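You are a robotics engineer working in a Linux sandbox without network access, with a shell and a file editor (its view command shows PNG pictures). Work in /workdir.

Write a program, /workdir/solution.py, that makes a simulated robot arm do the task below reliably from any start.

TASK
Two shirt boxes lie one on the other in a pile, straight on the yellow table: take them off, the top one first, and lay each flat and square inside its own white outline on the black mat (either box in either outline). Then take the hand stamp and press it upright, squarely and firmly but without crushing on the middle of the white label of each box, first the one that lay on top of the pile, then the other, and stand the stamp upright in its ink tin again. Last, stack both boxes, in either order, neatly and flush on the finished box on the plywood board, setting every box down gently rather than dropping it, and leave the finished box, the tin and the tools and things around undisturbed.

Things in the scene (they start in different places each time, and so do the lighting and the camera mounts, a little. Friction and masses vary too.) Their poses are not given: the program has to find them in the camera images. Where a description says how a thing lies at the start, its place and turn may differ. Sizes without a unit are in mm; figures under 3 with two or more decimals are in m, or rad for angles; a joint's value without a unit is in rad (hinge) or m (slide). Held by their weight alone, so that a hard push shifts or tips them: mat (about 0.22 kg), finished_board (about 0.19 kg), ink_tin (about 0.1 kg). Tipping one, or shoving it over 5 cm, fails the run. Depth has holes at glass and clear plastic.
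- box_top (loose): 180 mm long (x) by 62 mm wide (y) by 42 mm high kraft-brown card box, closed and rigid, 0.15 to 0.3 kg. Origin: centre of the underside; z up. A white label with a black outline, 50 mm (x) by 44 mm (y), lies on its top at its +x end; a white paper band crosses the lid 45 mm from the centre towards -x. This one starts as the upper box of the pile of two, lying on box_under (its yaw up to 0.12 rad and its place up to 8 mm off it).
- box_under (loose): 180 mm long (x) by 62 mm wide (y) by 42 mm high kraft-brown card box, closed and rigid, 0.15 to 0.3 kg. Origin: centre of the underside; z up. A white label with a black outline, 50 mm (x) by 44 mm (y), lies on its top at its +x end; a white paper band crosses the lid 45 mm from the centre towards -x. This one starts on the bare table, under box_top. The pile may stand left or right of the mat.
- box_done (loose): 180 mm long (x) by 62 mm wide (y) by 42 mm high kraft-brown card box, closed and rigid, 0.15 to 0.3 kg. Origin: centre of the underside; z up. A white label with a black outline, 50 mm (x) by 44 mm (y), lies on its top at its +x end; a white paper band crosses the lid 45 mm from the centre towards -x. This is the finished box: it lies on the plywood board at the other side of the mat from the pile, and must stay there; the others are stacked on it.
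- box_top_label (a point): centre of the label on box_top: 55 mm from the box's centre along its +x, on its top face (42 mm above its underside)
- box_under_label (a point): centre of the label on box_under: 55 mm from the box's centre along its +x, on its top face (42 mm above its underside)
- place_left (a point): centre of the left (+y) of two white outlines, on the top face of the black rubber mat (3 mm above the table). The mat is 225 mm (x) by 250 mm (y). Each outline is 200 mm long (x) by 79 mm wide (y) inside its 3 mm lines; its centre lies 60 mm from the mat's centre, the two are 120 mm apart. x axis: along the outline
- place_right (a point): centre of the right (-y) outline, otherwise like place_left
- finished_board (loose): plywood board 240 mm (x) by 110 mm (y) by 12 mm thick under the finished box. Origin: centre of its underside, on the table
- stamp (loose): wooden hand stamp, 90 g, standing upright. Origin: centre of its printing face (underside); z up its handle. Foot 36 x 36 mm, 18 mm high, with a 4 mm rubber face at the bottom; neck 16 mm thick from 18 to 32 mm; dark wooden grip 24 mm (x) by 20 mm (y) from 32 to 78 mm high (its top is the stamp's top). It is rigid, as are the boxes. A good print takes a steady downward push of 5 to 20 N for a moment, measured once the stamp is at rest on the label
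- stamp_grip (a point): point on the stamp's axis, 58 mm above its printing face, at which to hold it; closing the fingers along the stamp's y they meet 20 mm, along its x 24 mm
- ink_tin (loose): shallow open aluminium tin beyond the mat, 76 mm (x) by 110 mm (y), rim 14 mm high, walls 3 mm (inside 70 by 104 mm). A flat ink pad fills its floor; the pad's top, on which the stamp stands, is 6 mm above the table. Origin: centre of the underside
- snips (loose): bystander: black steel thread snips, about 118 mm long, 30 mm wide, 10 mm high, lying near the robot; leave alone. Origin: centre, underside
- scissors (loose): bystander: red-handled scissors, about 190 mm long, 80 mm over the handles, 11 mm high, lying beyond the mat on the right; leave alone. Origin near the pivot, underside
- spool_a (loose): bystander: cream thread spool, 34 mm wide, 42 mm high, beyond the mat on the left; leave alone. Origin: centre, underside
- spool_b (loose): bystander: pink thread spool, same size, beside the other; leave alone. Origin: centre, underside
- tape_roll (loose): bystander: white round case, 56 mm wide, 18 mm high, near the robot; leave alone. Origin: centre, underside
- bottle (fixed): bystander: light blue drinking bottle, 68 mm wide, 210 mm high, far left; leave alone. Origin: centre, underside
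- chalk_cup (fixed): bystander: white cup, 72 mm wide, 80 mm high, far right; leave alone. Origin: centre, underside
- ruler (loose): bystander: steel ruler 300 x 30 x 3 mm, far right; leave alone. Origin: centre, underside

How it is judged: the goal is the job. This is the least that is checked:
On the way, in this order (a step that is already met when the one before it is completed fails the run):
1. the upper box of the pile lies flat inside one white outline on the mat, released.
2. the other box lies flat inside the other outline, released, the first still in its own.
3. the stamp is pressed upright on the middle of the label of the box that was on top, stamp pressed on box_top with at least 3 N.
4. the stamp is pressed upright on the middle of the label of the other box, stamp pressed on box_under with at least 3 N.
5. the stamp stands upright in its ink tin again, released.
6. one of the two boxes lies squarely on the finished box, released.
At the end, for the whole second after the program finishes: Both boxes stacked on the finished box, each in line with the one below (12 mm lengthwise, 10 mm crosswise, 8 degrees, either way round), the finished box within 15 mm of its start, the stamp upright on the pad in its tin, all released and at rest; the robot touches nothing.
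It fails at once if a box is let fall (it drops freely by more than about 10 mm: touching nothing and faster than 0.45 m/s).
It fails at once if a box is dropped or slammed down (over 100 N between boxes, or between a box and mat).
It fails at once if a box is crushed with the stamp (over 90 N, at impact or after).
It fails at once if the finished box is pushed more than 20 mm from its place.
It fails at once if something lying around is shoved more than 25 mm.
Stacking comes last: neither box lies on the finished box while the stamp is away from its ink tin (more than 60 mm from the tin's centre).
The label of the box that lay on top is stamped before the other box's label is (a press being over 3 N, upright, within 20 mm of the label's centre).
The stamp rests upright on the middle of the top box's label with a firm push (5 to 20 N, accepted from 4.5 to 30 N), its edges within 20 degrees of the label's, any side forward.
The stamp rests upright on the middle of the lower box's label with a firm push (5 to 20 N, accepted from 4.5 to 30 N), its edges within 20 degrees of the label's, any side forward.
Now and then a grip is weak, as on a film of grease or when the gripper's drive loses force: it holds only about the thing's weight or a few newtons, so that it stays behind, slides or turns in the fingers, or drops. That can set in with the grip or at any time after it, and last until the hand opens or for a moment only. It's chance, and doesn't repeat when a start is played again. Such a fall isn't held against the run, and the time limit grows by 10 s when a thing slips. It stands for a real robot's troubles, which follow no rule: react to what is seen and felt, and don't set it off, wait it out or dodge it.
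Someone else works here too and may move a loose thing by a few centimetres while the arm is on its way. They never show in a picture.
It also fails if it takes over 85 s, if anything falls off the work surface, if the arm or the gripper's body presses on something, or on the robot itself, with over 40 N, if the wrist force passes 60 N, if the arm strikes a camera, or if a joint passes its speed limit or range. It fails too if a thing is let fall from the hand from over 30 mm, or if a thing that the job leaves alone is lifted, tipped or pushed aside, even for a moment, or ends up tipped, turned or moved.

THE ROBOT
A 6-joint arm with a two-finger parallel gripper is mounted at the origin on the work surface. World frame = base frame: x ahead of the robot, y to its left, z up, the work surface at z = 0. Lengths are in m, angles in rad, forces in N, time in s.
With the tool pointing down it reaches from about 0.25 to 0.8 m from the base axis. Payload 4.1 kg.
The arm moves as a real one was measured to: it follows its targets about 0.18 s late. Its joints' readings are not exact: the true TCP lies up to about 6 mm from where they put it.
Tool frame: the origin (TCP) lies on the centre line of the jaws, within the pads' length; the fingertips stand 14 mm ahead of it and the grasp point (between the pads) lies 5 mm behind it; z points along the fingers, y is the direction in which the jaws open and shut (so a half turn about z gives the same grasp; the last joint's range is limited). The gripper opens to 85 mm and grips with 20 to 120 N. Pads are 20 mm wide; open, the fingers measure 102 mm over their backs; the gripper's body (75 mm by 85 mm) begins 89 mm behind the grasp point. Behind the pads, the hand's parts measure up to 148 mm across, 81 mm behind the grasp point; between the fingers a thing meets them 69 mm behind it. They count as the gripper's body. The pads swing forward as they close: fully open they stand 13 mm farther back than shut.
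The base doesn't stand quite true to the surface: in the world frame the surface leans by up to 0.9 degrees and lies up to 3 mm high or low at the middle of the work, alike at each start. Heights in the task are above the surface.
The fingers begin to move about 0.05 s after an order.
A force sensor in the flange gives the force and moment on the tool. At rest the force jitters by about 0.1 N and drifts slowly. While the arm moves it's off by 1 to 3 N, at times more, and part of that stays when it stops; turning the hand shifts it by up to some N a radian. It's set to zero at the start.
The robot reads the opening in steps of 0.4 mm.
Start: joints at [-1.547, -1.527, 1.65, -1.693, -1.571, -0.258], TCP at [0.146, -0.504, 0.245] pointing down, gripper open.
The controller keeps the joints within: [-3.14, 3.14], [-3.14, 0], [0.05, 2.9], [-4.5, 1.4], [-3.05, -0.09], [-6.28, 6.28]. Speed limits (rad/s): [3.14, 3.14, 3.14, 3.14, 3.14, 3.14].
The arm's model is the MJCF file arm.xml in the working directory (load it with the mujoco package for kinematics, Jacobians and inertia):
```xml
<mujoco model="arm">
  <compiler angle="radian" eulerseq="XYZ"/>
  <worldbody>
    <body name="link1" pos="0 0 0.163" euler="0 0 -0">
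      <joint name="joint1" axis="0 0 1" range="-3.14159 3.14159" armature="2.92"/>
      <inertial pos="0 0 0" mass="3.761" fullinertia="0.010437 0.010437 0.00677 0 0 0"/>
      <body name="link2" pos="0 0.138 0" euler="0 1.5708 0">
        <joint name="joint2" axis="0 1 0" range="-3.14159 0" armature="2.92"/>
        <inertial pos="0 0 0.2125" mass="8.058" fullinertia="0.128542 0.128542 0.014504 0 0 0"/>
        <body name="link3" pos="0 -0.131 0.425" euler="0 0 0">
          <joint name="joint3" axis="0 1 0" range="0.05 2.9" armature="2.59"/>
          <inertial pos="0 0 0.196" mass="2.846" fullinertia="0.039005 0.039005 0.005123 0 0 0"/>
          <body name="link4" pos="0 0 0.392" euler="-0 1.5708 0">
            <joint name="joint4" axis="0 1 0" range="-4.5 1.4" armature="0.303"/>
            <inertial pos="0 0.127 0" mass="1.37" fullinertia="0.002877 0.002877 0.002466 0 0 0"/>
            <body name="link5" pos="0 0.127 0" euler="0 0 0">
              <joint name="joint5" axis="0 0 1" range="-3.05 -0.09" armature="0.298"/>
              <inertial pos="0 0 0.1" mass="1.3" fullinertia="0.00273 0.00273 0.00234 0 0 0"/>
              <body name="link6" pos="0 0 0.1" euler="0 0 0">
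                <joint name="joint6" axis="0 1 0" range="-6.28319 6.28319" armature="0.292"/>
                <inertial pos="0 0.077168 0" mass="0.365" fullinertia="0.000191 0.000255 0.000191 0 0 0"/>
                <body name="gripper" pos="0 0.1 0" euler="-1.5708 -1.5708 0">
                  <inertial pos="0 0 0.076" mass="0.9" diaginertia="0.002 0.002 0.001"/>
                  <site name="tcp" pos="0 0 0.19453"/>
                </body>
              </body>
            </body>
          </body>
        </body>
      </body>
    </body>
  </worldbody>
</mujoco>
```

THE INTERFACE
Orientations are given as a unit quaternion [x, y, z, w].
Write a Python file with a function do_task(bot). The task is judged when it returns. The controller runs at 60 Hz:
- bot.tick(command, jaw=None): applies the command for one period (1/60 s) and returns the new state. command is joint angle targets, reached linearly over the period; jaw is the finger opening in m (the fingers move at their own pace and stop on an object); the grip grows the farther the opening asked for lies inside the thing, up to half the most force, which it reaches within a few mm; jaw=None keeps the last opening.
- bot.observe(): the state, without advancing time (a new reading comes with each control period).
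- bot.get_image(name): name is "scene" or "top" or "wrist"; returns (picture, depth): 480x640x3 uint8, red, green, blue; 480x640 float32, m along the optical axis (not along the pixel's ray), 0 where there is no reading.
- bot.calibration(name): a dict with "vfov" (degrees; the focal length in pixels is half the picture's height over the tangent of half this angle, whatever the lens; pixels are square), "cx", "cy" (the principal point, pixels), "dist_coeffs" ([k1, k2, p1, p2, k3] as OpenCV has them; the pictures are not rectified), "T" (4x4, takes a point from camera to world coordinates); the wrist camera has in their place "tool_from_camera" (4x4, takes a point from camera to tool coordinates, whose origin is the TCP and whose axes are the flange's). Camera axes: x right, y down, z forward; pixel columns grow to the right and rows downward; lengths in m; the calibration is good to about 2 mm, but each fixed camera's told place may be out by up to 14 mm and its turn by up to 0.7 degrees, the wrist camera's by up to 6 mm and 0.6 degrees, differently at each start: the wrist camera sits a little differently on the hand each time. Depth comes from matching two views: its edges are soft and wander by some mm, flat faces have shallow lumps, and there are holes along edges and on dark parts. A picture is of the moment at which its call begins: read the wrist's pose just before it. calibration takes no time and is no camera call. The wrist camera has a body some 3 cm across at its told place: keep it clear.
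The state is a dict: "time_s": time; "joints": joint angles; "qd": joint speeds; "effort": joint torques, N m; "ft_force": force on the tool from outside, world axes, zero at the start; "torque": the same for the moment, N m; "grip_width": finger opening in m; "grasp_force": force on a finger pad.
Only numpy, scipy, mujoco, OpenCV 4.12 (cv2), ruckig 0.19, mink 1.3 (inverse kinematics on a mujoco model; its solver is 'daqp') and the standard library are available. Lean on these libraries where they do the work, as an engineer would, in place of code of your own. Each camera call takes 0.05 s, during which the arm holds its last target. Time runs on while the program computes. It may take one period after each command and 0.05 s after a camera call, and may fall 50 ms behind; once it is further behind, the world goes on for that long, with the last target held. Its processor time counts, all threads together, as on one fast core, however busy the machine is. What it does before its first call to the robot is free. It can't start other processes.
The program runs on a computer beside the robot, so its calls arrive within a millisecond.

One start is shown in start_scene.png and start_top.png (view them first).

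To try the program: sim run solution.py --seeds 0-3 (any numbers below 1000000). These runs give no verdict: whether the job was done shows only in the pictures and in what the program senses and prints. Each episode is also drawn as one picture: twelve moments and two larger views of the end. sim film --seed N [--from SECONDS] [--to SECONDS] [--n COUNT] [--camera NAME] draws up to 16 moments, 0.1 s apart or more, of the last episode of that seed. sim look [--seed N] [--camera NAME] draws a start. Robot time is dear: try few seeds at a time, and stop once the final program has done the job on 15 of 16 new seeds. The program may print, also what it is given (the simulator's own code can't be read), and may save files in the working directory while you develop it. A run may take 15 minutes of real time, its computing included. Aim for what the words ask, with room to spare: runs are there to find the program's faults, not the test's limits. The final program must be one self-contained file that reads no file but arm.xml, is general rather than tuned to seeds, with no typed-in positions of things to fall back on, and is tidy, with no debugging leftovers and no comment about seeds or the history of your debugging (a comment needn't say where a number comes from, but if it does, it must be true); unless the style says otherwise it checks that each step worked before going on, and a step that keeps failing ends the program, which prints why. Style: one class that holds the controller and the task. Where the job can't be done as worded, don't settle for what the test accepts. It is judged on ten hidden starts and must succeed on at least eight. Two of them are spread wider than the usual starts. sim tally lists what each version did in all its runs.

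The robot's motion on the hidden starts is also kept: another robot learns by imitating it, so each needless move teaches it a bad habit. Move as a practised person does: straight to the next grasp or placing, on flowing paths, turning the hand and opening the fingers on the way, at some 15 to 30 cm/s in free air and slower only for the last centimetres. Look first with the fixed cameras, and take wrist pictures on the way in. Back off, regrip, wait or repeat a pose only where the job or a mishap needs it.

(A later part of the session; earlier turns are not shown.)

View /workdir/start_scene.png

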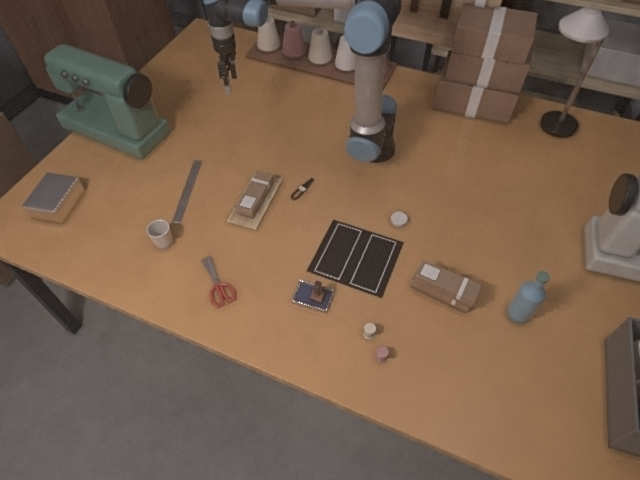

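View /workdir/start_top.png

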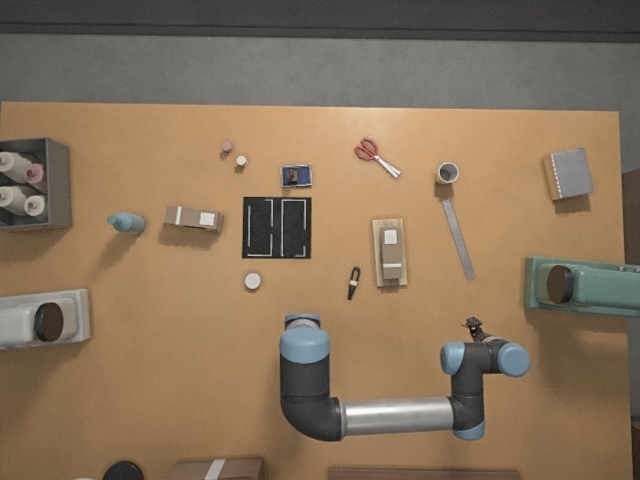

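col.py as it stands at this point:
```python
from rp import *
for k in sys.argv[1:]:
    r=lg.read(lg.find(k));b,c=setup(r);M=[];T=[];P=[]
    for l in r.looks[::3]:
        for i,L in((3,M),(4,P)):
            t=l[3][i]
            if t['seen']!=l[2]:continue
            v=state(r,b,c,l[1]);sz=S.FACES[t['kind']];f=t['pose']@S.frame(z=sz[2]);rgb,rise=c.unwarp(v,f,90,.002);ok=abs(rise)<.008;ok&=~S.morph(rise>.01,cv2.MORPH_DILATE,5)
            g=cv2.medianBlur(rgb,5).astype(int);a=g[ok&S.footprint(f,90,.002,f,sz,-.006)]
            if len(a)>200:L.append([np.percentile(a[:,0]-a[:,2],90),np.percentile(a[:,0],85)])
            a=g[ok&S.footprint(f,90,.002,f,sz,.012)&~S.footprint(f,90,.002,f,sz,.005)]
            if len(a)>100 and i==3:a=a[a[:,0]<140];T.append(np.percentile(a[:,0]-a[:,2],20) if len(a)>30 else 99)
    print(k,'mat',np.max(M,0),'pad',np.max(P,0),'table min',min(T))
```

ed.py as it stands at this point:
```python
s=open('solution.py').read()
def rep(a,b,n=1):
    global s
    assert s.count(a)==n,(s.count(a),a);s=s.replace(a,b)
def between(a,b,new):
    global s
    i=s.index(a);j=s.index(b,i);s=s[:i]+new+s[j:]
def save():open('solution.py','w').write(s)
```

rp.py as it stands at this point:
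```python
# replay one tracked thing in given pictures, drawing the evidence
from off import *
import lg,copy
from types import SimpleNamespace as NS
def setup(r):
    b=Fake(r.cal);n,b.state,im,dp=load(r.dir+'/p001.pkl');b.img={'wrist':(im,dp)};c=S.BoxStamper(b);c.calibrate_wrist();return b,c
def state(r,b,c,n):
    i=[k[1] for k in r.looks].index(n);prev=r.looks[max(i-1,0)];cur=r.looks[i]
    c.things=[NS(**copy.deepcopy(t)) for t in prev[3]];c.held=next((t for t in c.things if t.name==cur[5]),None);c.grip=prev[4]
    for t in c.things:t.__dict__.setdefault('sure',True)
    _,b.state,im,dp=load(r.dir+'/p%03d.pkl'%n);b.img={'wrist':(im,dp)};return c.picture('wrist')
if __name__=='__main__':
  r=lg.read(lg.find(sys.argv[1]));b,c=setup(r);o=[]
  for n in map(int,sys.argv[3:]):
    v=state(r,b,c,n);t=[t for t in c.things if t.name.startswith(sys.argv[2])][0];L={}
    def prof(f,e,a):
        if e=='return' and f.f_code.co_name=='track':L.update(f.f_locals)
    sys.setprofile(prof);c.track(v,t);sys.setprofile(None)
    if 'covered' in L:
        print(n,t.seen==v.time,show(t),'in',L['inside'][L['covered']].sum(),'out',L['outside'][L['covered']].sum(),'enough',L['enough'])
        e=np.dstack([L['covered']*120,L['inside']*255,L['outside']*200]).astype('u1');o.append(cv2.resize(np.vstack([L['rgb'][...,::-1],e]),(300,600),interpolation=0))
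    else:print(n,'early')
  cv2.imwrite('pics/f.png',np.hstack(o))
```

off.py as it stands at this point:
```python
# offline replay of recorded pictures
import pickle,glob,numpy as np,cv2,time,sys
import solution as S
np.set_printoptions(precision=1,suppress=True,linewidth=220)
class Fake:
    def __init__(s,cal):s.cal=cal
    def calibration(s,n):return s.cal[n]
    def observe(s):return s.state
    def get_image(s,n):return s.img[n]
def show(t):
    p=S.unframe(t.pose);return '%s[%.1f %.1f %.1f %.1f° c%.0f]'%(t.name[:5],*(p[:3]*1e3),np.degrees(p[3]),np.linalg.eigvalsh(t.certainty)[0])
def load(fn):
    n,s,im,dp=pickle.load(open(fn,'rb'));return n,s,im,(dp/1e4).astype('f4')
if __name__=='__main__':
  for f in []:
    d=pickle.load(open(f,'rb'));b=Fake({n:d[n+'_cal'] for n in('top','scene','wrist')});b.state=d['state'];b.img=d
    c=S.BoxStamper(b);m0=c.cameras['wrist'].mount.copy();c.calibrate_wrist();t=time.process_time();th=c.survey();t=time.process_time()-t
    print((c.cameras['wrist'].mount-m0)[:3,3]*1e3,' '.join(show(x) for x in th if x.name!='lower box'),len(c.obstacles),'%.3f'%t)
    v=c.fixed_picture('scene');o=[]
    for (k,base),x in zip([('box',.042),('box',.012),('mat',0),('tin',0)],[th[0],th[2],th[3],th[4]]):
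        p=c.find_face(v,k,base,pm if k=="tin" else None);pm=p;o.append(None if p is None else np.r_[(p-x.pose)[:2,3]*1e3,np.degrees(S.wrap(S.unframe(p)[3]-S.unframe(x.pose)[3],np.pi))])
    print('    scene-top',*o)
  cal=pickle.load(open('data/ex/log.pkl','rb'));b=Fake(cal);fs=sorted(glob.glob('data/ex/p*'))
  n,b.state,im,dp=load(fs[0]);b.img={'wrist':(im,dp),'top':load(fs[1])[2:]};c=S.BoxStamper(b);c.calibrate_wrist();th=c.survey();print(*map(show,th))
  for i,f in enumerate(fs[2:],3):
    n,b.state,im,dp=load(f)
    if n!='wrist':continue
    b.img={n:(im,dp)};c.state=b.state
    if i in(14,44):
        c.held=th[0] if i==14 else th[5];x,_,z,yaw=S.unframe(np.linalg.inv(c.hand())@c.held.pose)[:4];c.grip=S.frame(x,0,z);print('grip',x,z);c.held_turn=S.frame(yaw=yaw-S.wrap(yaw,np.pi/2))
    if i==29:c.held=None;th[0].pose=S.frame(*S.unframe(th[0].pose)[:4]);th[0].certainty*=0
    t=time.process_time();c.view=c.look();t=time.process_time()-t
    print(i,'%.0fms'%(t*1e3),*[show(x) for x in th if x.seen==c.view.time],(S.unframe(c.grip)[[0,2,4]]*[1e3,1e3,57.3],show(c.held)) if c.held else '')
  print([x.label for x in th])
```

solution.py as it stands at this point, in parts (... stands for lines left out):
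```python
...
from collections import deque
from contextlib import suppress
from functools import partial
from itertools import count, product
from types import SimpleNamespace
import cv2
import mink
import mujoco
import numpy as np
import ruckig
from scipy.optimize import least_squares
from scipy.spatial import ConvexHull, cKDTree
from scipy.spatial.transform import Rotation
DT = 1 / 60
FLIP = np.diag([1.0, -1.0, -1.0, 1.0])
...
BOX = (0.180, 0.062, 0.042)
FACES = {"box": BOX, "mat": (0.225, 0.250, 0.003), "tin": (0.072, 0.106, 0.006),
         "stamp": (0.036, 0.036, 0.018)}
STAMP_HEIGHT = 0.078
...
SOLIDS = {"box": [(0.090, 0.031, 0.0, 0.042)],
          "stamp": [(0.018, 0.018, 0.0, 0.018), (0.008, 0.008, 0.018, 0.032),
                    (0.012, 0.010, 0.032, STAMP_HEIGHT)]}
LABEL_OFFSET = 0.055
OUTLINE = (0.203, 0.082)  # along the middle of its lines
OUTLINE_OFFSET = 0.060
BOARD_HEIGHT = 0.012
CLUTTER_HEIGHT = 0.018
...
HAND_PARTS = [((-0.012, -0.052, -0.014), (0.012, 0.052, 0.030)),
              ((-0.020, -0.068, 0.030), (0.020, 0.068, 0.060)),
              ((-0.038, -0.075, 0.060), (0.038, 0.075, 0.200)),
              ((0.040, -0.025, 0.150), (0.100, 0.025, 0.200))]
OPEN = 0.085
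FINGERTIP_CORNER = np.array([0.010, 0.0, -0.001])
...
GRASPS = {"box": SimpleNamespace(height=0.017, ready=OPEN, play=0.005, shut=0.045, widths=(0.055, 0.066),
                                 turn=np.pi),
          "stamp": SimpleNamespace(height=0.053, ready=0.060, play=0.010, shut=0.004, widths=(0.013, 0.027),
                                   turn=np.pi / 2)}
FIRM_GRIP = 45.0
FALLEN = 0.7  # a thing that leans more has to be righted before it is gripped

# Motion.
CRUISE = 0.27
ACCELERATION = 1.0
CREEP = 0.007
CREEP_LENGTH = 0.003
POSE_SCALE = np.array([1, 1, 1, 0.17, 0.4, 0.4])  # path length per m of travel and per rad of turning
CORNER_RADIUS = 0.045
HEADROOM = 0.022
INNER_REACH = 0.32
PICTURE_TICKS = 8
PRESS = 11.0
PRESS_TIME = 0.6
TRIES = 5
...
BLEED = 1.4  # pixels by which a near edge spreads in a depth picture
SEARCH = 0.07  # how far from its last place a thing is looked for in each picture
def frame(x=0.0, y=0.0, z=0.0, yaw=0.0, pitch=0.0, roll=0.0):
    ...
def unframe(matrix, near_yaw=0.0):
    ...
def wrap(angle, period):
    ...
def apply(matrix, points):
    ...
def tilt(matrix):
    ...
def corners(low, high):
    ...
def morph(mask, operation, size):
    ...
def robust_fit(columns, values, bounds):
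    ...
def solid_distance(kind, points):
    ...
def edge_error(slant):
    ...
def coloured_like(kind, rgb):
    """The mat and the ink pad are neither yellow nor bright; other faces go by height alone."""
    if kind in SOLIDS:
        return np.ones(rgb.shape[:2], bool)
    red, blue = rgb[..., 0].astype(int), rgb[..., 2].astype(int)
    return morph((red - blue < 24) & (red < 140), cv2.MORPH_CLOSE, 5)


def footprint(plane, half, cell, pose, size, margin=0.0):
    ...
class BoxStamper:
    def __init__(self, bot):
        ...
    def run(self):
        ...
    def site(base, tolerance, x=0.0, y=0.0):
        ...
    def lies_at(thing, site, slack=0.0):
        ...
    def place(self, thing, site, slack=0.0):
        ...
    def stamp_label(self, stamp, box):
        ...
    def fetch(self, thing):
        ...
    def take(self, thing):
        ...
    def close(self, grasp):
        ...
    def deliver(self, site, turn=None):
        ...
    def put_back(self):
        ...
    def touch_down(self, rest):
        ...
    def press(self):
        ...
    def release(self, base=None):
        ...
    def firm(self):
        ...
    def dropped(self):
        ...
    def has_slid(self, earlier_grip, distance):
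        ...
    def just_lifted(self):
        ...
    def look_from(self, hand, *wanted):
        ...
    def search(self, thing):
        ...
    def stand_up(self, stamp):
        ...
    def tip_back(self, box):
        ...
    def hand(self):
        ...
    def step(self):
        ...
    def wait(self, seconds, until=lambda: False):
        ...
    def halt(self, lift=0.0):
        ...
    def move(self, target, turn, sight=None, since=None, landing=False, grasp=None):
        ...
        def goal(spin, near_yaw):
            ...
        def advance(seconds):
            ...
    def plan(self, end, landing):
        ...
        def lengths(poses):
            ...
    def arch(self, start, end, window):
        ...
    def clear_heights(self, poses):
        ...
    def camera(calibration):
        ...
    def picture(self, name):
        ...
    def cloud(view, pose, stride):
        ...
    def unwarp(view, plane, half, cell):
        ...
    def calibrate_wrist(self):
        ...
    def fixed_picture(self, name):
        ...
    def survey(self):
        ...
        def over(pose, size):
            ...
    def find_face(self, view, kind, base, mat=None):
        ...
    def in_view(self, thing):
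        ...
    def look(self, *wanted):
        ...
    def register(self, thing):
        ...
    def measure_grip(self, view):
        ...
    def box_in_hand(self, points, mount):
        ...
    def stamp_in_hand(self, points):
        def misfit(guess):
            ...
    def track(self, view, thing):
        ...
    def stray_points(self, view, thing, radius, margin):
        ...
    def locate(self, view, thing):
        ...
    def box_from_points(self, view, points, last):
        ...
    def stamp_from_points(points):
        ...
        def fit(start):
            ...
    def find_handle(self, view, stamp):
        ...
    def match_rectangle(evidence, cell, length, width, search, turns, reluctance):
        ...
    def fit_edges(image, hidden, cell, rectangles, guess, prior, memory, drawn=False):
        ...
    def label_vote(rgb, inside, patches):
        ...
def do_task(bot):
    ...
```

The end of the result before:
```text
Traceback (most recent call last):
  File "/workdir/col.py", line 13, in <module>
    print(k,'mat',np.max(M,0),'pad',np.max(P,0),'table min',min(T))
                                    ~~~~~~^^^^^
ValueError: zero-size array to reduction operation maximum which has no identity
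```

```bash
cd /workdir; python col.py 20586 20588 17657 17660 17663 17661 11205 11208 11209 10743
```

```text
20586 mat [ 9. 71.] pad [-22.9 101. ] table min 99
20588 mat [ 8. 85.] pad [-17.  73.] table min 51.0
17657 mat [14. 87.] pad [-21. 105.] table min 99
17660 mat [ 7. 73.] pad [-24.  87.] table min 44.0
17663 mat [ 5. 81.] pad [-20.  88.] table min 64.0
17661 mat [ 6. 72.] pad [-15. 102.] table min 53.0
11205 mat [ 8. 85.] pad [-9.1 87. ] table min 54.0
11208 mat [ 10. 142.] pad [-32.  83.] table min 56.0
11209 mat [21. 98.] pad [-9. 86.] table min 57.0
10743 mat [ 9.6 90.7] pad [-24. 112.] table min 99
```

```bash
cd /workdir; python - <<'E'
from ed import *
rep("(red - blue < 24) & (red < 140)","(red - blue < 31) & (red < 160)")
save()
E
sed -i 's/^  for f in \[\]:/  for f in sorted(glob.glob("data\/start*")):/' off.py; python off.py | head -24 | cut -c1-200; python lg.py 11208 looks 9 17.2 | grep -o '^[0-9]* [0-9.]*\|mat\[[^]]*\]' | tr '\n' ' '; python rp.py 11208 mat 34 35 36 37 52 53
```

View /workdir/pics/f.png

```text
[ 4.5  2.1 -3.3] upper[461.3 -410.4 42.0 -6.2° c0] finis[614.4 327.9 12.0 -16.7° c0] mat[463.3 35.4 0.0 -4.8° c0] ink t[644.4 68.8 0.0 3.2° c0] stamp[645.4 75.3 6.0 3.2° c0] 301 0.236
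    scene-top [-17.9   4.3  -0.3] [-18.1   6.7   0.3] [-19.7   2.9  -0.4] [-24.6   4.   -1.2]
[5.7 2.7 0.7] upper[605.5 332.7 42.0 49.2° c0] finis[514.4 -388.9 12.0 -28.9° c0] mat[492.4 94.2 0.0 -3.2° c0] ink t[689.9 103.2 0.0 -2.0° c0] stamp[690.4 92.3 6.0 -2.0° c0] 269 0.254
    scene-top [16.2 -7.8  0.3] [20.8 -8.1 -0.2] [ 12.  -12.   -0.2] [ 11.6 -11.8   2.9]
[ 4.5 -3.5  1.1] upper[575.3 -257.9 42.0 -25.7° c0] finis[535.0 373.5 12.0 4.7° c0] mat[458.8 -13.3 0.0 -3.3° c0] ink t[638.6 -33.6 0.0 0.4° c0] stamp[633.2 -42.5 6.0 0.4° c0] 289 0.240
    scene-top [12.1 15.  -0.9] [15.1 12.7 -1.7] [ 7.4 11.1  0.2] [2.6 9.6 0.1]
[ 3.8 -3.3 -1.6] upper[347.1 -285.5 42.0 80.5° c0] finis[570.7 276.7 12.0 -25.2° c0] mat[468.7 61.0 0.0 3.3° c0] ink t[654.5 39.9 0.0 7.6° c0] stamp[655.6 47.8 6.0 7.6° c0] 289 0.245
    scene-top [ 24.5 -23.4  -2.3] [ 24.9 -22.2  -0.4] [ 18.2 -23.7   0.6] [ 19.3 -23.7   1.1]
[-0.5  0.6  2.7] upper[455.5 -262.7 42.0 44.5° c0] finis[509.1 438.4 12.0 19.0° c0] mat[475.1 7.8 0.0 -4.0° c0] ink t[655.3 33.0 0.0 -1.1° c0] stamp[651.2 28.3 6.0 -1.1° c0] 281 0.251
    scene-top [ 4.9 -6.1 -0.3] [-5.1 -7.5  1.9] [-4.8 -9.1  1.1] [-4.3 -9.2 -1.4]
[ 6.   1.6 -0.4] upper[441.8 -398.3 42.0 11.8° c0] finis[399.6 228.4 12.0 0.7° c0] mat[510.2 -123.6 0.0 -3.7° c0] ink t[705.3 -56.2 0.0 -3.3° c0] stamp[709.5 -57.6 6.0 -3.3° c0] 274 0.237
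    scene-top [-16.9  13.4   1.9] [-15.7  15.    0.3] [-19.6  13.4   0.4] [-20.5  14.5   1.9]
[-2.9  1.8  1.2] upper[389.6 389.6 42.0 36.9° c0] finis[413.7 -362.4 12.0 -42.1° c0] mat[520.6 6.6 0.0 -2.3° c0] ink t[697.7 52.7 0.0 2.0° c0] stamp[703.4 41.1 6.0 2.0° c0] 277 0.243
    scene-top [  4.8 -10.8   1.5] [ 13.9 -10.2   1.9] [  6.2 -12.4   0.6] [  2.1 -10.6   3.1]
[ 0.4  0.5 -4. ] upper[520.6 -333.7 42.0 -29.7° c0] finis[454.1 386.3 12.0 -16.0° c0] mat[418.7 -12.7 0.0 0.7° c0] ink t[624.2 -35.5 0.0 6.3° c0] stamp[624.4 -40.2 6.0 6.3° c0] 280 0.229
    scene-top [ 9.4 13.2  0.8] [ 6.9 12.3  0. ] [ 4.1 10.2  0.2] [ 1.2 10.2  1.1]
[ 1.4  2.2 -5.8] upper[428.4 455.2 42.0 20.2° c0] finis[581.1 -287.6 12.0 17.8° c0] mat[431.9 95.3 0.0 -1.7° c0] ink t[629.3 34.8 0.0 -3.8° c0] stamp[631.2 46.6 6.0 -3.8° c0] 273 0.236
    scene-top [23.3  9.2 -0.6] [22.   8.4 -0.3] [15.6  7.5  0.1] [13.1  6.3  1.3]
[ 1.2 -1.2 -3.7] upper[477.9 -382.2 42.0 -51.2° c0] finis[544.7 252.4 12.0 24.3° c0] mat[425.9 -60.9 0.0 -1.5° c0] ink t[605.0 -58.1 0.0 -8.7° c0] stamp[605.7 -60.5 6.0 -8.7° c0] 290 0.218
    scene-top [-21.3  21.5  -2.4] [-11.6  18.6  -1.2] [-20.1  18.2  -0.8] [-23.4  14.1   1.8]
[ 2.7 -1.3 -2.1] upper[360.1 290.3 42.0 -32.3° c0] finis[449.0 -389.4 12.0 -29.3° c0] mat[490.1 -94.4 0.0 2.1° c0] ink t[681.7 -135.0 0.0 -9.4° c0] stamp[674.5 -140.6 6.0 -9.4° c0] 275 0.224
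    scene-top [24.7  4.  -2.1] [27.3  7.5  0.4] [21.3  2.7  0.4] [18.2  6.3  3.5]
[ 1.2  3.  -2.5] upper[536.2 340.5 42.0 21.6° c0] finis[497.9 -259.1 12.0 8.2° c0] mat[528.0 10.0 0.0 2.0° c0] ink t[709.0 94.5 0.0 6.8° c0] stamp[702.3 107.6 6.0 6.8° c0] 295 0.222
    scene-top [-16.2  10.3  -1.7] [-13.3   7.2   0.8] [-17.5   5.5  -0.5] [-22.6   6.4   1.3]
30 9.05 31 9.40 mat[511.0 94.2 1.5 -4.8 c31] 32 9.58 mat[511.0 94.3 1.7 -4.7 c31] 33 9.77 mat[511.0 93.9 1.6 -4.8 c34] 34 9.95 mat[510.4 93.4 1.2 -5.0 c49] 35 10.13 mat[511.3 93.2 1.3 -5.1 c58] 36 10.32 mat[512.2 93.2 2.8 -5.1 c54] 37 10.50 mat[513.1 93.2 3.2 -4.9 c46] 38 10.68 mat[513.2 93.5 3.3 -4.6 c25] 39 11.82 mat[513.5 93.9 3.1 -4.6 c15] 40 12.00 mat[513.6 94.0 3.1 -4.5 c26] 41 12.72 42 12.90 43 13.08 44 13.27 mat[512.8 96.9 2.5 -4.1 c30] 45 13.45 46 13.63 47 13.82 48 14.00 49 14.18 50 14.62 51 14.93 52 15.25 mat[506.6 94.4 2.3 -5.0 c2] 53 15.43 mat[506.9 94.3 2.1 -5.2 c8] 54 15.62 mat[507.7 94.1 1.8 -5.1 c16] 55 15.80 mat[509.0 93.6 1.7 -5.0 c23] 56 15.98 mat[510.1 93.3 1.6 -4.9 c25] 57 16.17 mat[511.0 93.6 1.6 -4.8 c33] 58 16.98 mat[511.6 93.6 1.7 -4.7 c19] 59 17.17 mat[511.8 93.7 1.7 -4.6 c17] 34 True mat[510.4 93.4 1.3 -5.0° c49] in 8225 out 0 enough 625.7777777777777
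35 True mat[511.3 93.2 1.3 -5.1° c58] in 8132 out 0 enough 625.7777777777777
36 True mat[512.2 93.2 2.8 -5.1° c54] in 7293 out 0 enough 625.7777777777777
37 True mat[513.1 93.2 3.3 -4.9° c46] in 6912 out 0 enough 625.7777777777777
52 True mat[506.6 94.4 2.4 -5.0° c2] in 2608 out 0 enough 625.7777777777777
53 True mat[506.9 94.3 2.1 -5.2° c8] in 4679 out 0 enough 625.7777777777777
Exception ignored on flushing sys.stdout:
BrokenPipeError: [Errno 32] Broken pipe
```

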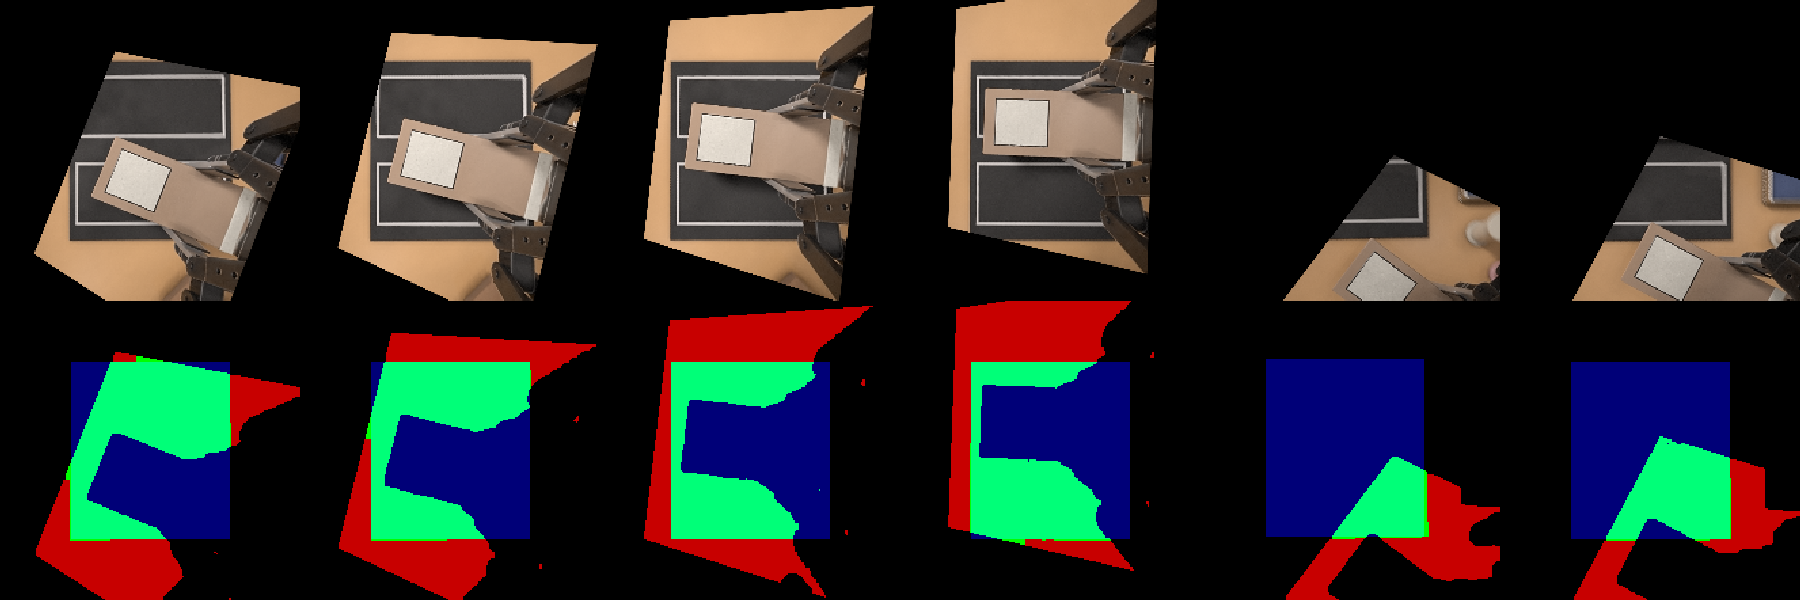

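```bash
cd /workdir; sed -i 's/^CREEP_LENGTH = 0.003$/CREEP_LENGTH = 0.0035/' solution.py; sed -n 1,590p solution.py
```

```bash
cd /workdir; sed -n '590,$p' solution.py; awk 'length>120{print FILENAME": "FNR": "length}' solution.py
```

```text
"""Lay two shirt boxes on the mat, stamp their labels and stack them on the finished box.

The fixed cameras give the layout. Wrist pictures taken on the move keep the pose of
everything in view, and of the thing in the hand, up to date, and each move bends towards
the newest estimate of its goal. Every setting down ends on the force sensor.

The "hand" frame is the tool frame turned half about x, so that its z points up. The frame
of a thing has its origin in the middle of its underside. Units are m, rad, N and s.
"""
from collections import deque
from contextlib import suppress
from functools import partial
from itertools import count, product
from types import SimpleNamespace

import cv2
import mink
import mujoco
import numpy as np
import ruckig
from scipy.optimize import least_squares
from scipy.spatial.transform import Rotation

DT = 1 / 60
FLIP = np.diag([1.0, -1.0, -1.0, 1.0])

# Things. A face is the flat rectangle a thing is found by: length, width, height.
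BOX = (0.180, 0.062, 0.042)
FACES = {"box": BOX, "mat": (0.225, 0.250, 0.003), "tin": (0.072, 0.106, 0.006),
         "stamp": (0.036, 0.036, 0.018)}
STAMP_HEIGHT = 0.078
# Solids as blocks about the z axis: half length, half width, bottom, top.
SOLIDS = {"box": [(0.090, 0.031, 0.0, 0.042)],
          "stamp": [(0.018, 0.018, 0.0, 0.018), (0.008, 0.008, 0.018, 0.032),
                    (0.012, 0.010, 0.032, STAMP_HEIGHT)]}
LABEL_OFFSET = 0.055
OUTLINE = (0.203, 0.082)  # along the middle of its lines
OUTLINE_OFFSET = 0.060
BOARD_HEIGHT = 0.012
CLUTTER_HEIGHT = 0.018

# Hand. Its parts are blocks in the hand frame: fingers, linkage, body, camera.
HAND_PARTS = [((-0.012, -0.052, -0.014), (0.012, 0.052, 0.030)),
              ((-0.020, -0.068, 0.030), (0.020, 0.068, 0.060)),
              ((-0.038, -0.075, 0.060), (0.038, 0.075, 0.200)),
              ((0.040, -0.025, 0.150), (0.100, 0.025, 0.200))]
OPEN = 0.085
FINGERTIP_CORNER = np.array([0.010, 0.0, -0.001])
# TCP height over the underside; opening on the way in and the room it leaves; opening asked for to
# grip; least and greatest reading with the thing between the pads; turn that gives the same grasp.
GRASPS = {"box": SimpleNamespace(height=0.017, ready=OPEN, play=0.005, shut=0.045, widths=(0.055, 0.066),
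                                 turn=np.pi),
          "stamp": SimpleNamespace(height=0.053, ready=0.060, play=0.010, shut=0.004, widths=(0.013, 0.027),
                                   turn=np.pi / 2)}
FIRM_GRIP = 45.0
FALLEN = 0.7  # a thing that leans more has to be righted before it is gripped

# Motion.
CRUISE = 0.27
ACCELERATION = 1.0
CREEP = 0.007
CREEP_LENGTH = 0.0035
POSE_SCALE = np.array([1, 1, 1, 0.17, 0.4, 0.4])  # path length per m of travel and per rad of turning
CORNER_RADIUS = 0.045
HEADROOM = 0.022
INNER_REACH = 0.32
PICTURE_TICKS = 8
PRESS = 11.0
PRESS_TIME = 0.6
TRIES = 5

# Vision.
BLEED = 1.4  # pixels by which a near edge spreads in a depth picture
SEARCH = 0.07  # how far from its last place a thing is looked for in each picture


def frame(x=0.0, y=0.0, z=0.0, yaw=0.0, pitch=0.0, roll=0.0):
    matrix = np.eye(4)
    matrix[:3, :3] = Rotation.from_euler("ZYX", [yaw, pitch, roll]).as_matrix()
    matrix[:3, 3] = x, y, z
    return matrix


def unframe(matrix, near_yaw=0.0):
    """The six arguments of frame(), with the yaw within half a turn of near_yaw."""
    pose = np.r_[matrix[:3, 3], Rotation.from_matrix(matrix[:3, :3]).as_euler("ZYX")]
    pose[3] = near_yaw + wrap(pose[3] - near_yaw, 2 * np.pi)
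    return pose


def wrap(angle, period):
    return (angle + period / 2) % period - period / 2


def apply(matrix, points):
    return points @ matrix[:3, :3].T + matrix[:3, 3]


def tilt(matrix):
    return np.arccos(np.clip(matrix[2, 2], -1, 1))


def corners(low, high):
    return np.array(list(product(*zip(low, high))))


def morph(mask, operation, size):
    return cv2.morphologyEx(mask.astype(np.uint8), operation, np.ones((size, size), np.uint8)) > 0


def robust_fit(columns, values, bounds):
    """Linear least squares, repeated on the points within each bound of the last fit."""
    near = np.abs(values - np.median(values)) < bounds[0]
    for bound in bounds[1:]:
        solution = np.linalg.lstsq(columns[near], values[near], rcond=None)[0]
        near = np.abs(values - columns @ solution) < bound
    return solution, near


def solid_distance(kind, points):
    """Signed distance of points, given in the thing's frame, from its surface."""
    distances = []
    for half_x, half_y, bottom, top in SOLIDS[kind]:
        beyond = np.abs(points - [0, 0, (bottom + top) / 2]) - [half_x, half_y, (top - bottom) / 2]
        distances.append(np.linalg.norm(np.maximum(beyond, 0), axis=-1) + np.minimum(beyond.max(-1), 0))
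    return np.min(distances, axis=0)


def edge_error(slant):
    """How far out a lid's edge shows in the depth picture, seen at a slant (over 0: from outside)."""
    return np.clip(0.0035 * slant - 0.0003, -0.0016, 0.003)


def coloured_like(kind, rgb):
    """The mat and the ink pad are neither yellow nor bright; other faces go by height alone."""
    if kind in SOLIDS:
        return np.ones(rgb.shape[:2], bool)
    red, blue = rgb[..., 0].astype(int), rgb[..., 2].astype(int)
    return morph((red - blue < 31) & (red < 160), cv2.MORPH_CLOSE, 5)


def footprint(plane, half, cell, pose, size, margin=0.0):
    """Cells of a square grid in a plane that lie within a rectangle at pose."""
    x = np.arange(-half, half + 1, dtype=np.float32) * cell
    y = x[:, None]
    (a, b, _, c), (d, e, _, f) = (np.linalg.inv(pose) @ plane)[:2].tolist()
    return ((np.abs(a * x + (b * y + c)) < size[0] / 2 + margin)
            & (np.abs(d * x + (e * y + f)) < size[1] / 2 + margin))


class BoxStamper:
    def __init__(self, bot):
        cv2.setNumThreads(1)
        model = mujoco.MjModel.from_xml_path("arm.xml")
        self.measured = mink.Configuration(model)
        self.commanded = mink.Configuration(model)
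        self.reach = mink.FrameTask("tcp", "site", position_cost=1.0, orientation_cost=1.0)
        self.joint_limits = [mink.ConfigurationLimit(model)]
        self.blend = ruckig.Ruckig(6)
        self.bot = bot
        self.cameras = {name: self.camera(bot.calibration(name)) for name in ("top", "scene", "wrist")}
        self.state = bot.observe()
        self.commanded.update(self.state["joints"])
        self.pose = unframe(self.hand())
        self.jaw = OPEN
        self.forces = deque([self.state["ft_force"]], maxlen=20)
        self.things = []
        self.obstacles = np.zeros((0, 3))
        self.surveyed, self.survey_errors = {}, []
        self.held = None
        self.grip = np.eye(4)  # pose of the held thing in the hand frame
        self.first_grip = np.eye(4)
        self.source = np.eye(4)  # where the held thing was picked up

    # ---------------------------------------------------------------- the task

    def run(self):
        self.calibrate_wrist()
        upper, lower, finished, mat, self.tin, stamp = self.survey()

        # The far outline is filled and cleared first, so no box is carried over the other.
        side = np.sign((np.linalg.inv(mat.pose) @ upper.pose)[1, 3])
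        far = self.site(mat, (0.006, 0.005), y=-side * OUTLINE_OFFSET)
        near = self.site(mat, (0.006, 0.005), y=side * OUTLINE_OFFSET)
        self.place(upper, far)
        self.place(lower, near)
        self.place(upper, far, slack=0.002)

        for box in (upper, lower):
            self.stamp_label(stamp, box)
        self.place(stamp, self.site(self.tin, (0.008, 0.025)))

        self.place(upper, self.site(finished, (0.006, 0.006)))
        top = self.site(upper, (0.006, 0.006))
        for _ in range(TRIES):
            self.place(lower, top)
            self.look_from(frame(*self.pose + [0, 0, 0.07, 0, 0, 0]), lower)
            if self.lies_at(lower, top, slack=0.002):
                return
        raise RuntimeError("the last box does not stay on the stack")

    @staticmethod
    def site(base, tolerance, x=0.0, y=0.0):
        """A place on the face of base, and how far along and across a thing may lie off it."""
        return SimpleNamespace(base=base, tolerance=np.array(tolerance),
                               pose=lambda: base.pose @ frame(x, y, FACES[base.kind][2]))

    @staticmethod
    def lies_at(thing, site, slack=0.0):
        offset = np.linalg.inv(site.pose()) @ thing.pose
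        x, y, z, yaw = unframe(offset)[:4]
        swing = FACES[thing.kind][0] / 2 * abs(wrap(yaw, GRASPS[thing.kind].turn))
        return (not thing.lost and np.all([abs(x), abs(y) + swing] < site.tolerance + slack)
                and abs(z) < 0.005 + slack and tilt(offset) < 0.08)

    def place(self, thing, site, slack=0.0):
        """Bring a thing to a site, until it is seen lying there released."""
        for attempt in range(TRIES + 1):
            if self.held is None and self.lies_at(thing, site, slack):
                return
            if attempt < TRIES and self.fetch(thing) and self.deliver(site):
                self.release(site.base)
        raise RuntimeError(f"could not put the {thing.name} on the {site.base.name}")

    def stamp_label(self, stamp, box):
        for _ in range(TRIES):
            if not self.fetch(stamp):
                continue
            label = self.site(box, (0.004, 0.005), x=np.copysign(LABEL_OFFSET, box.label))
            if not self.deliver(label):
                continue
            if not self.press():
                print("the stamp slides in the fingers: gripping it anew")
                self.release(box)
            elif self.lies_at(stamp, label):
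                return
        raise RuntimeError(f"could not stamp the {box.name}")

    # ---------------------------------------------------------------- handling

    def fetch(self, thing):
        """Grip a thing where it lies, unless it is in the hand already."""
        if self.held is thing:
            return True
        if thing.lost:
            self.search(thing)
        if tilt(thing.pose) > FALLEN:
            print(f"the {thing.name} has fallen over")
            (self.stand_up if thing.kind == "stamp" else self.tip_back)(thing)
            return False
        grasp = GRASPS[thing.kind]
        self.grip = frame(z=-grasp.height)
        outcome = self.move(lambda: thing.pose, grasp.turn, sight=thing, grasp=grasp)
        if outcome != "arrived":
            print(f"reaching for the {thing.name}: {outcome}")
            thing.lost = True
            return False
        return self.take(thing)

    def take(self, thing):
        """Close the fingers on a thing. True if it is held firmly."""
        grasp = GRASPS[thing.kind]
        self.close(grasp)
        self.held, self.source = thing, thing.pose
        x, _, z, yaw = unframe(np.linalg.inv(self.hand()) @ thing.pose)[:4]
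        self.grip = frame(x, 0, z, 0, unframe(self.grip)[4])
        if thing.kind == "box":
            self.held_turn = frame(yaw=yaw - wrap(yaw, np.pi))
        else:  # the opening tells which two sides of the handle the fingers have met
            self.held_turn = frame(yaw=np.pi / 2 * (self.state["grip_width"] > 0.020))
        self.look()
        self.first_grip = self.grip
        if self.dropped() or not self.firm():
            print(f"no firm grip on the {thing.name}")
            self.release()
        return self.held is thing

    def close(self, grasp):
        """Squeeze gradually, rising a little: the pads swing forward and would push the thing down."""
        self.wait(0.3, until=lambda: np.linalg.norm(self.hand()[:3, 3] - self.pose[:3]) < 0.005)
        self.jaw = grasp.widths[1] - 0.002
        self.wait(0.4, until=lambda: self.state["grip_width"] < self.jaw + 0.010)
        ceiling = self.pose[2] + 0.002
        for _ in range(round(0.5 / DT)):
            self.jaw = max(self.jaw - 0.06 * DT, grasp.shut)
            self.pose[2] = min(self.pose[2] + 0.010 * DT, ceiling)
            self.step()
            if self.firm():
                break
        self.jaw = grasp.shut

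    def deliver(self, site, turn=None):
        """Carry the held thing to a site and lower it until it rests there, still gripped."""
        thing, began = self.held, self.state["time_s"]
        turn = turn or GRASPS[thing.kind].turn
        for _ in range(2 * TRIES):
            outcome = self.move(site.pose, turn, sight=site.base, since=began, landing=True)
            if outcome == "arrived" and self.touch_down(site.pose()):
                return True
            if outcome == "the grip gives":
                self.wait(0.1)
                self.look()
            if self.dropped():
                print(f"the {thing.name} fell out of the hand")
                self.held, thing.lost, self.jaw = None, True, GRASPS[thing.kind].ready
                return False
            print(f"carrying the {thing.name}: {'not set down' if outcome == 'arrived' else outcome}")
            if outcome != "the grip gives":
                x, y, z = site.pose()[:3, 3]
                self.look_from(frame(x, y, z + 0.13, self.pose[3]) @ frame(y=0.08), site.base)
            elif self.just_lifted() and (not self.firm() or self.has_slid(self.first_grip, 0.010)):
                if self.put_back():
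                    return False
        return False

    def put_back(self):
        """Set the held thing down again on what it came from, to grip it anew."""
        x, y, z, yaw = unframe(self.held.pose @ np.linalg.inv(self.held_turn))[:4]
        rest = frame(x, y, self.source[2, 3], yaw)
        if z - rest[2, 3] > 0.002:
            if self.move(lambda: rest, 2 * np.pi, landing=True) != "arrived" or not self.touch_down(rest):
                return False
        self.release()
        return True

    def touch_down(self, rest):
        """Creep down to first contact. True if the held thing then lies at the height of rest."""
        floor = self.pose[2] - CREEP_LENGTH - 0.005
        while self.pose[2] > floor and not self.dropped():
            self.unloaded = np.median([force[2] for force in self.forces])
            if self.state["ft_force"][2] - self.unloaded < 2.0:
                self.pose[2] -= CREEP * DT
                self.step()
                continue
            # The arm lags its target, so the target is taken back to where the arm is.
            self.pose[2] = self.hand()[2, 3]
            self.wait(2 * DT)
            if self.state["ft_force"][2] - self.unloaded > 1.5:
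                break
        self.look()
        return not self.dropped() and abs(self.held.pose[2, 3] - rest[2, 3]) < 0.004

    def press(self):
        """Hold a steady push with the stamp. False if it gives way in the fingers."""
        start, steady = self.hand()[2, 3], 0.0
        self.pose[2] -= 0.00025
        for _ in range(round(3.0 / DT)):
            error = PRESS - (self.state["ft_force"][2] - self.unloaded)
            steady = steady + DT if abs(error) < 4.0 else 0.0
            if steady > PRESS_TIME or start - self.hand()[2, 3] > 0.002:
                break
            self.pose[2] -= 0.0002 * np.clip(error, -20, 20) * DT
            self.step()
        self.look()
        return steady > PRESS_TIME

    def release(self, base=None):
        """Open the fingers and see where the thing has come to lie."""
        thing, width = self.held, self.state["grip_width"]
        self.held, self.jaw = None, GRASPS[thing.kind].ready
        self.wait(0.5, until=lambda: self.state["grip_width"] > min(width + 0.010, self.jaw - 0.002))
        thing.pose, thing.certainty = frame(*unframe(thing.pose)[:4]), np.zeros((3, 3))
        view = self.look(thing, base)
        thing.lost = thing.seen < view.time

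    def firm(self):
        return self.state["grasp_force"] > FIRM_GRIP

    def dropped(self):
        if self.held is None:
            return False
        least, most = GRASPS[self.held.kind].widths
        top = apply(self.grip, np.array([0, 0, SOLIDS[self.held.kind][-1][3]]))
        return not least < self.state["grip_width"] < most or top[2] < -0.02

    def has_slid(self, earlier_grip, distance):
        x, _, z, _, pitch, _ = unframe(np.linalg.inv(earlier_grip) @ self.grip)
        return max(np.hypot(x, z), FACES[self.held.kind][0] / 2 * abs(pitch)) > distance

    def just_lifted(self):
        return np.linalg.norm((self.hand() @ self.grip - self.source)[:2, 3]) < 0.015

    def look_from(self, hand, *wanted):
        self.move(lambda: hand @ self.grip, 2 * np.pi)
        self.wait(0.15)
        return self.look(*wanted)

    def search(self, thing):
        """Find a lost thing: from where the hand is, from higher up, then with the fixed cameras."""
        self.wait(0.4)
        if self.locate(self.picture("wrist"), thing) and tilt(thing.pose) < FALLEN:
            return
        x, y = thing.pose[:2, 3]
        if self.locate(self.look_from(frame(x, y, 0.22, self.pose[3]) @ frame(x=-0.03)), thing):
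            return
        for name in ("scene", "top"):
            points = self.stray_points(self.fixed_picture(name), thing, 0.5, 0.025)
            if points is not None:
                x, y = thing.pose[:2, 3] = np.median(points[:, :2], axis=0)
                if self.locate(self.look_from(frame(x, y, 0.22, self.pose[3]) @ frame(x=-0.03)), thing):
                    return
        raise RuntimeError(f"the {thing.name} is not to be found")

    def stand_up(self, stamp):
        """Grip the lying stamp with the hand leaning one way; stand it in its tin leaning the other."""
        x, y, z = stamp.pose[:3, 2]
        heading = np.arctan2(y, x)
        stamp.pose = frame(*stamp.pose[:3, 3], heading, np.arccos(z))
        hand = frame(*apply(stamp.pose, np.array([0, 0, 0.055])) + [0, 0, 0.005], heading, np.radians(30))
        if np.all(np.abs(np.linalg.inv(self.tin.pose) @ hand)[:2, 3] < np.array(FACES["tin"][:2]) / 2 + 0.03):
            hand[2, 3] = max(hand[2, 3], self.tin.pose[2, 3] + 0.031)  # fingertips clear of the rim
        self.grip, self.jaw = np.linalg.inv(hand) @ stamp.pose, 0.042
        fingers = apply(hand, corners((-0.010, -0.030, -0.014), (0.010, 0.030, 0.020)))
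        for box in self.things:
            if box.kind == "box" and solid_distance("box", apply(np.linalg.inv(box.pose), fingers)).min() < 0.002:
                raise RuntimeError(f"the fallen stamp lies too close to the {box.name} to be gripped")
        stamp.lost = self.move(lambda: stamp.pose, 2 * np.pi, landing=True) != "arrived"
        if stamp.lost or not self.take(stamp):
            return
        # Leaning to the side keeps the tin in reach and the forearm off the boxes.
        x, y, z = self.tin.pose[:3, 3]
        outward = np.arctan2(y, x)
        rest = frame(x, y, z + FACES["tin"][2], outward + np.copysign(np.pi / 2, np.sin(heading - outward)))
        if self.deliver(SimpleNamespace(base=None, pose=lambda: rest), 2 * np.pi):
            self.release()
            stamp.lost = False
        elif self.held is stamp:
            raise RuntimeError("could not stand the stamp up")

    def tip_back(self, box):
        """Nudge a box that lies on its side at its upper edge, so that it tips onto its bottom."""
        centre, lidward = apply(box.pose, np.array([0, 0, BOX[2] / 2])), box.pose[:3, 2] * [1, 1, 0]
        pivot, arm = centre - BOX[2] / 2 * lidward - [0, 0, BOX[1] / 2], (BOX[2], BOX[1] - 0.008)
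        # The back of the shut fingertips comes up to the box and follows its arc past the balance.
        arc = [(arm[0] + gap, arm[1]) for gap in np.arange(0.015, 0, -0.001)]
        arc += [frame(yaw=turn)[:2, :2] @ arm for turn in np.arange(0, 0.8, 0.015)]
        way = [pivot + (out + 0.008) * lidward + [0, 0, up + 0.014] for out, up in arc]
        start = frame(*way[0], np.arctan2(box.pose[1, 0], box.pose[0, 0]))
        self.grip, self.jaw = np.eye(4), 0.0
        if self.move(lambda: start, np.pi) == "arrived":
            free = self.state["ft_force"]
            for point in way:
                if np.linalg.norm(self.state["ft_force"] - free) > 15.0:
                    break
                self.pose[:3] = point
                self.step()
            self.wait(0.2)
        above = frame(*self.pose + [0, 0, 0.07, 0, 0, 0])
        self.move(lambda: above, 2 * np.pi)
        self.jaw, box.lost = OPEN, True

    # ---------------------------------------------------------------- motion

    def hand(self):
        self.measured.update(self.state["joints"])
        return self.measured.get_transform_frame_to_world("tcp", "site").as_matrix() @ FLIP

    def step(self):
        """Command self.pose and self.jaw for one period."""
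        self.reach.set_target(mink.SE3.from_matrix(frame(*self.pose) @ FLIP))
        for _ in range(2):
            velocity = mink.solve_ik(self.commanded, [self.reach], 1.0, "daqp", 1e-5, limits=self.joint_limits)
            self.commanded.integrate_inplace(velocity, 1.0)
        self.forces.append(self.state["ft_force"])
        self.state = self.bot.tick(self.commanded.q, self.jaw)

    def wait(self, seconds, until=lambda: False):
        for _ in range(round(seconds / DT)):
            if until():
                return
            self.step()

    def halt(self, lift=0.0):
        """Stop short: at once in height, within a fraction of the arm's lag sideways."""
        actual = unframe(self.hand(), self.pose[3])
        self.pose = actual + [0.5, 0.5, 0, 0.5, 0.5, 0.5] * (self.pose - actual) + [0, 0, lift, 0, 0, 0]

    def move(self, target, turn, sight=None, since=None, landing=False, grasp=None):
        """Bring the grip frame to target(), give or take a multiple of turn, in one sweep.

        The target is read again after every picture. The hand passes the gate above it only
        when lined up and when the thing `sight` has been seen (`since`, or on this move).
        A landing ends just short of the target, at creeping speed. Returns how it ended.
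        """
        def goal(spin, near_yaw):
            pose = unframe(target() @ frame(yaw=spin) @ np.linalg.inv(self.grip), near_yaw)
            return pose + [0, 0, CREEP_LENGTH * landing, 0, 0, 0]

        began, carrying = self.state["time_s"], self.held is not None
        spins = np.arange(0, 2 * np.pi - 0.1, turn)
        spins = sorted(spins, key=lambda spin: abs(goal(spin, self.pose[3])[3] - self.pose[3]))[:2]
        path, spin = min(((self.plan(goal(spin, self.pose[3]), landing), spin) for spin in spins),
                         key=lambda option: option[0].cost)
        end, length = path.poses[-1], path.along[-1]

        # Changes of the goal are blended in as a shift of the rest of the path.
        shift, trajectory = ruckig.InputParameter(6), ruckig.Trajectory(6)
        shift.synchronization = ruckig.Synchronization.No
        shift.max_velocity = [0.12, 0.12, 0.12, 0.8, 0.4, 0.4]
        shift.max_jerk = [10.0] * 3 + [50.0] * 3
        wanted, along, speed, waited = np.zeros(6), 0.0, 0.0, 0.0
        lever = 0.0 if sight is None else FACES[(self.held or sight).kind][0] / 2
        play = grasp.play if grasp else 0.003

        def advance(seconds):
            nonlocal along, speed, waited
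            gap = wanted - shift.current_position
            miss = np.hypot(*gap[:2]) + lever * np.abs(gap[3:]).sum()
            in_sight = sight is None or (sight.sure and sight.seen >= (since or began))
            lined_up = in_sight and miss < (play if along <= path.gate else play + 0.003)
            stop = length if lined_up else path.gate
            final = CREEP if landing and lined_up else 0.0
            allowed = min(np.interp(along + speed * seconds, path.along, path.speeds),
                          np.sqrt(final ** 2 + 2 * ACCELERATION * abs(stop - along)),
                          abs(stop - along) / seconds + final)
            speed += np.clip(np.sign(stop - along) * allowed - speed,
                             -2 * ACCELERATION * seconds, ACCELERATION * seconds)
            along = np.clip(along + speed * seconds, 0, length)
            waited += seconds * (not lined_up and abs(along - path.gate) < 0.001)
            if along >= path.leave and (lined_up or along <= path.gate + 0.002):
                shift.target_position = wanted
                self.jaw = grasp.ready if grasp else self.jaw
            haste = 1.0 if path.gate - along < 0.15 else 0.25
            shift.max_acceleration = [0.8 * haste] * 3 + [4.0 * haste] * 3
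            with suppress(ruckig.RuckigError):  # no solution this once: the shift pauses
                self.blend.calculate(shift, trajectory)
                shift.current_position, shift.current_velocity, shift.current_acceleration = trajectory.at_time(seconds)
            self.pose = np.array([np.interp(along, path.along, column) for column in path.poses.T])
            self.pose += shift.current_position
            if landing and along > path.gate:
                self.pose[2] = max(self.pose[2], min(end[2] + wanted[2], self.hand()[2, 3]))
            return along >= length - 1e-5 and miss < 0.001 and abs(gap[2]) < 0.001

        for tick in count(1):
            grip, was_firm = self.grip, self.firm()
            closing_in = landing and along > max(path.gate + 0.001, length - 0.008)
            watching = sight is not None and self.in_view(sight)
            if closing_in or tick % (PICTURE_TICKS if watching else 2 * PICTURE_TICKS) or not (watching or carrying):
                arrived = advance(DT)
                self.step()
            else:
                # A picture holds the target for three periods: lead by half of them.
                advance(2.5 * DT)
                self.step()
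                self.look(sight)
                wanted = goal(spin, end[3]) - end
                advance(1.5 * DT)
                arrived = False

            push = self.state["ft_force"] - np.median(self.forces, axis=0)
            if closing_in and push[2] > 3.0:
                return "arrived"
            if np.linalg.norm(push) > 14.0 and self.state["time_s"] > began + 0.4:
                self.halt(lift=0.003)
                self.wait(0.2)
                return "blocked"
            if self.dropped():
                self.halt(lift=0.003)
                return "dropped"
            if carrying and (self.just_lifted() or (landing and length - along < 0.03)):
                if was_firm != self.firm() or self.has_slid(grip, 0.004):
                    self.halt()
                    return "the grip gives"
            if waited > 1.0:
                return "not in sight"
            if arrived:
                return "arrived"

    def plan(self, end, landing):
        """A rounded path from self.pose up, over whatever is in the way, and down to end."""
        start = self.pose
        if np.linalg.norm(np.delete((end - start) * POSE_SCALE, 2)) < 0.006:
            knots, rise, descent = np.array([start, end]), 0.0, np.inf
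        else:
            knots = min((self.arch(start, end, window) for window in ((0.0, 0.9), (0.4, 1.0))),
                        key=lambda poses: round(poses[:, 2].max(), 2))
            rise, descent = knots[0, 2] - start[2], knots[-1, 2] - end[2]
            knots = np.vstack([start, knots, end])

        def lengths(poses):
            steps = np.linalg.norm(np.diff(poses, axis=0) * POSE_SCALE, axis=1)
            return np.r_[0, np.cumsum(steps + 1e-9)]

        total = lengths(knots)[-1]
        marks = np.linspace(0, total, int(total / 0.002) + 3)
        poses = np.column_stack([np.interp(marks, lengths(knots), column) for column in knots.T])
        # Round the corners with a running mean whose window shrinks towards both ends.
        index = np.arange(len(marks))
        half = np.minimum(np.minimum(index, index[::-1]) // 2, int(CORNER_RADIUS / 0.004))
```

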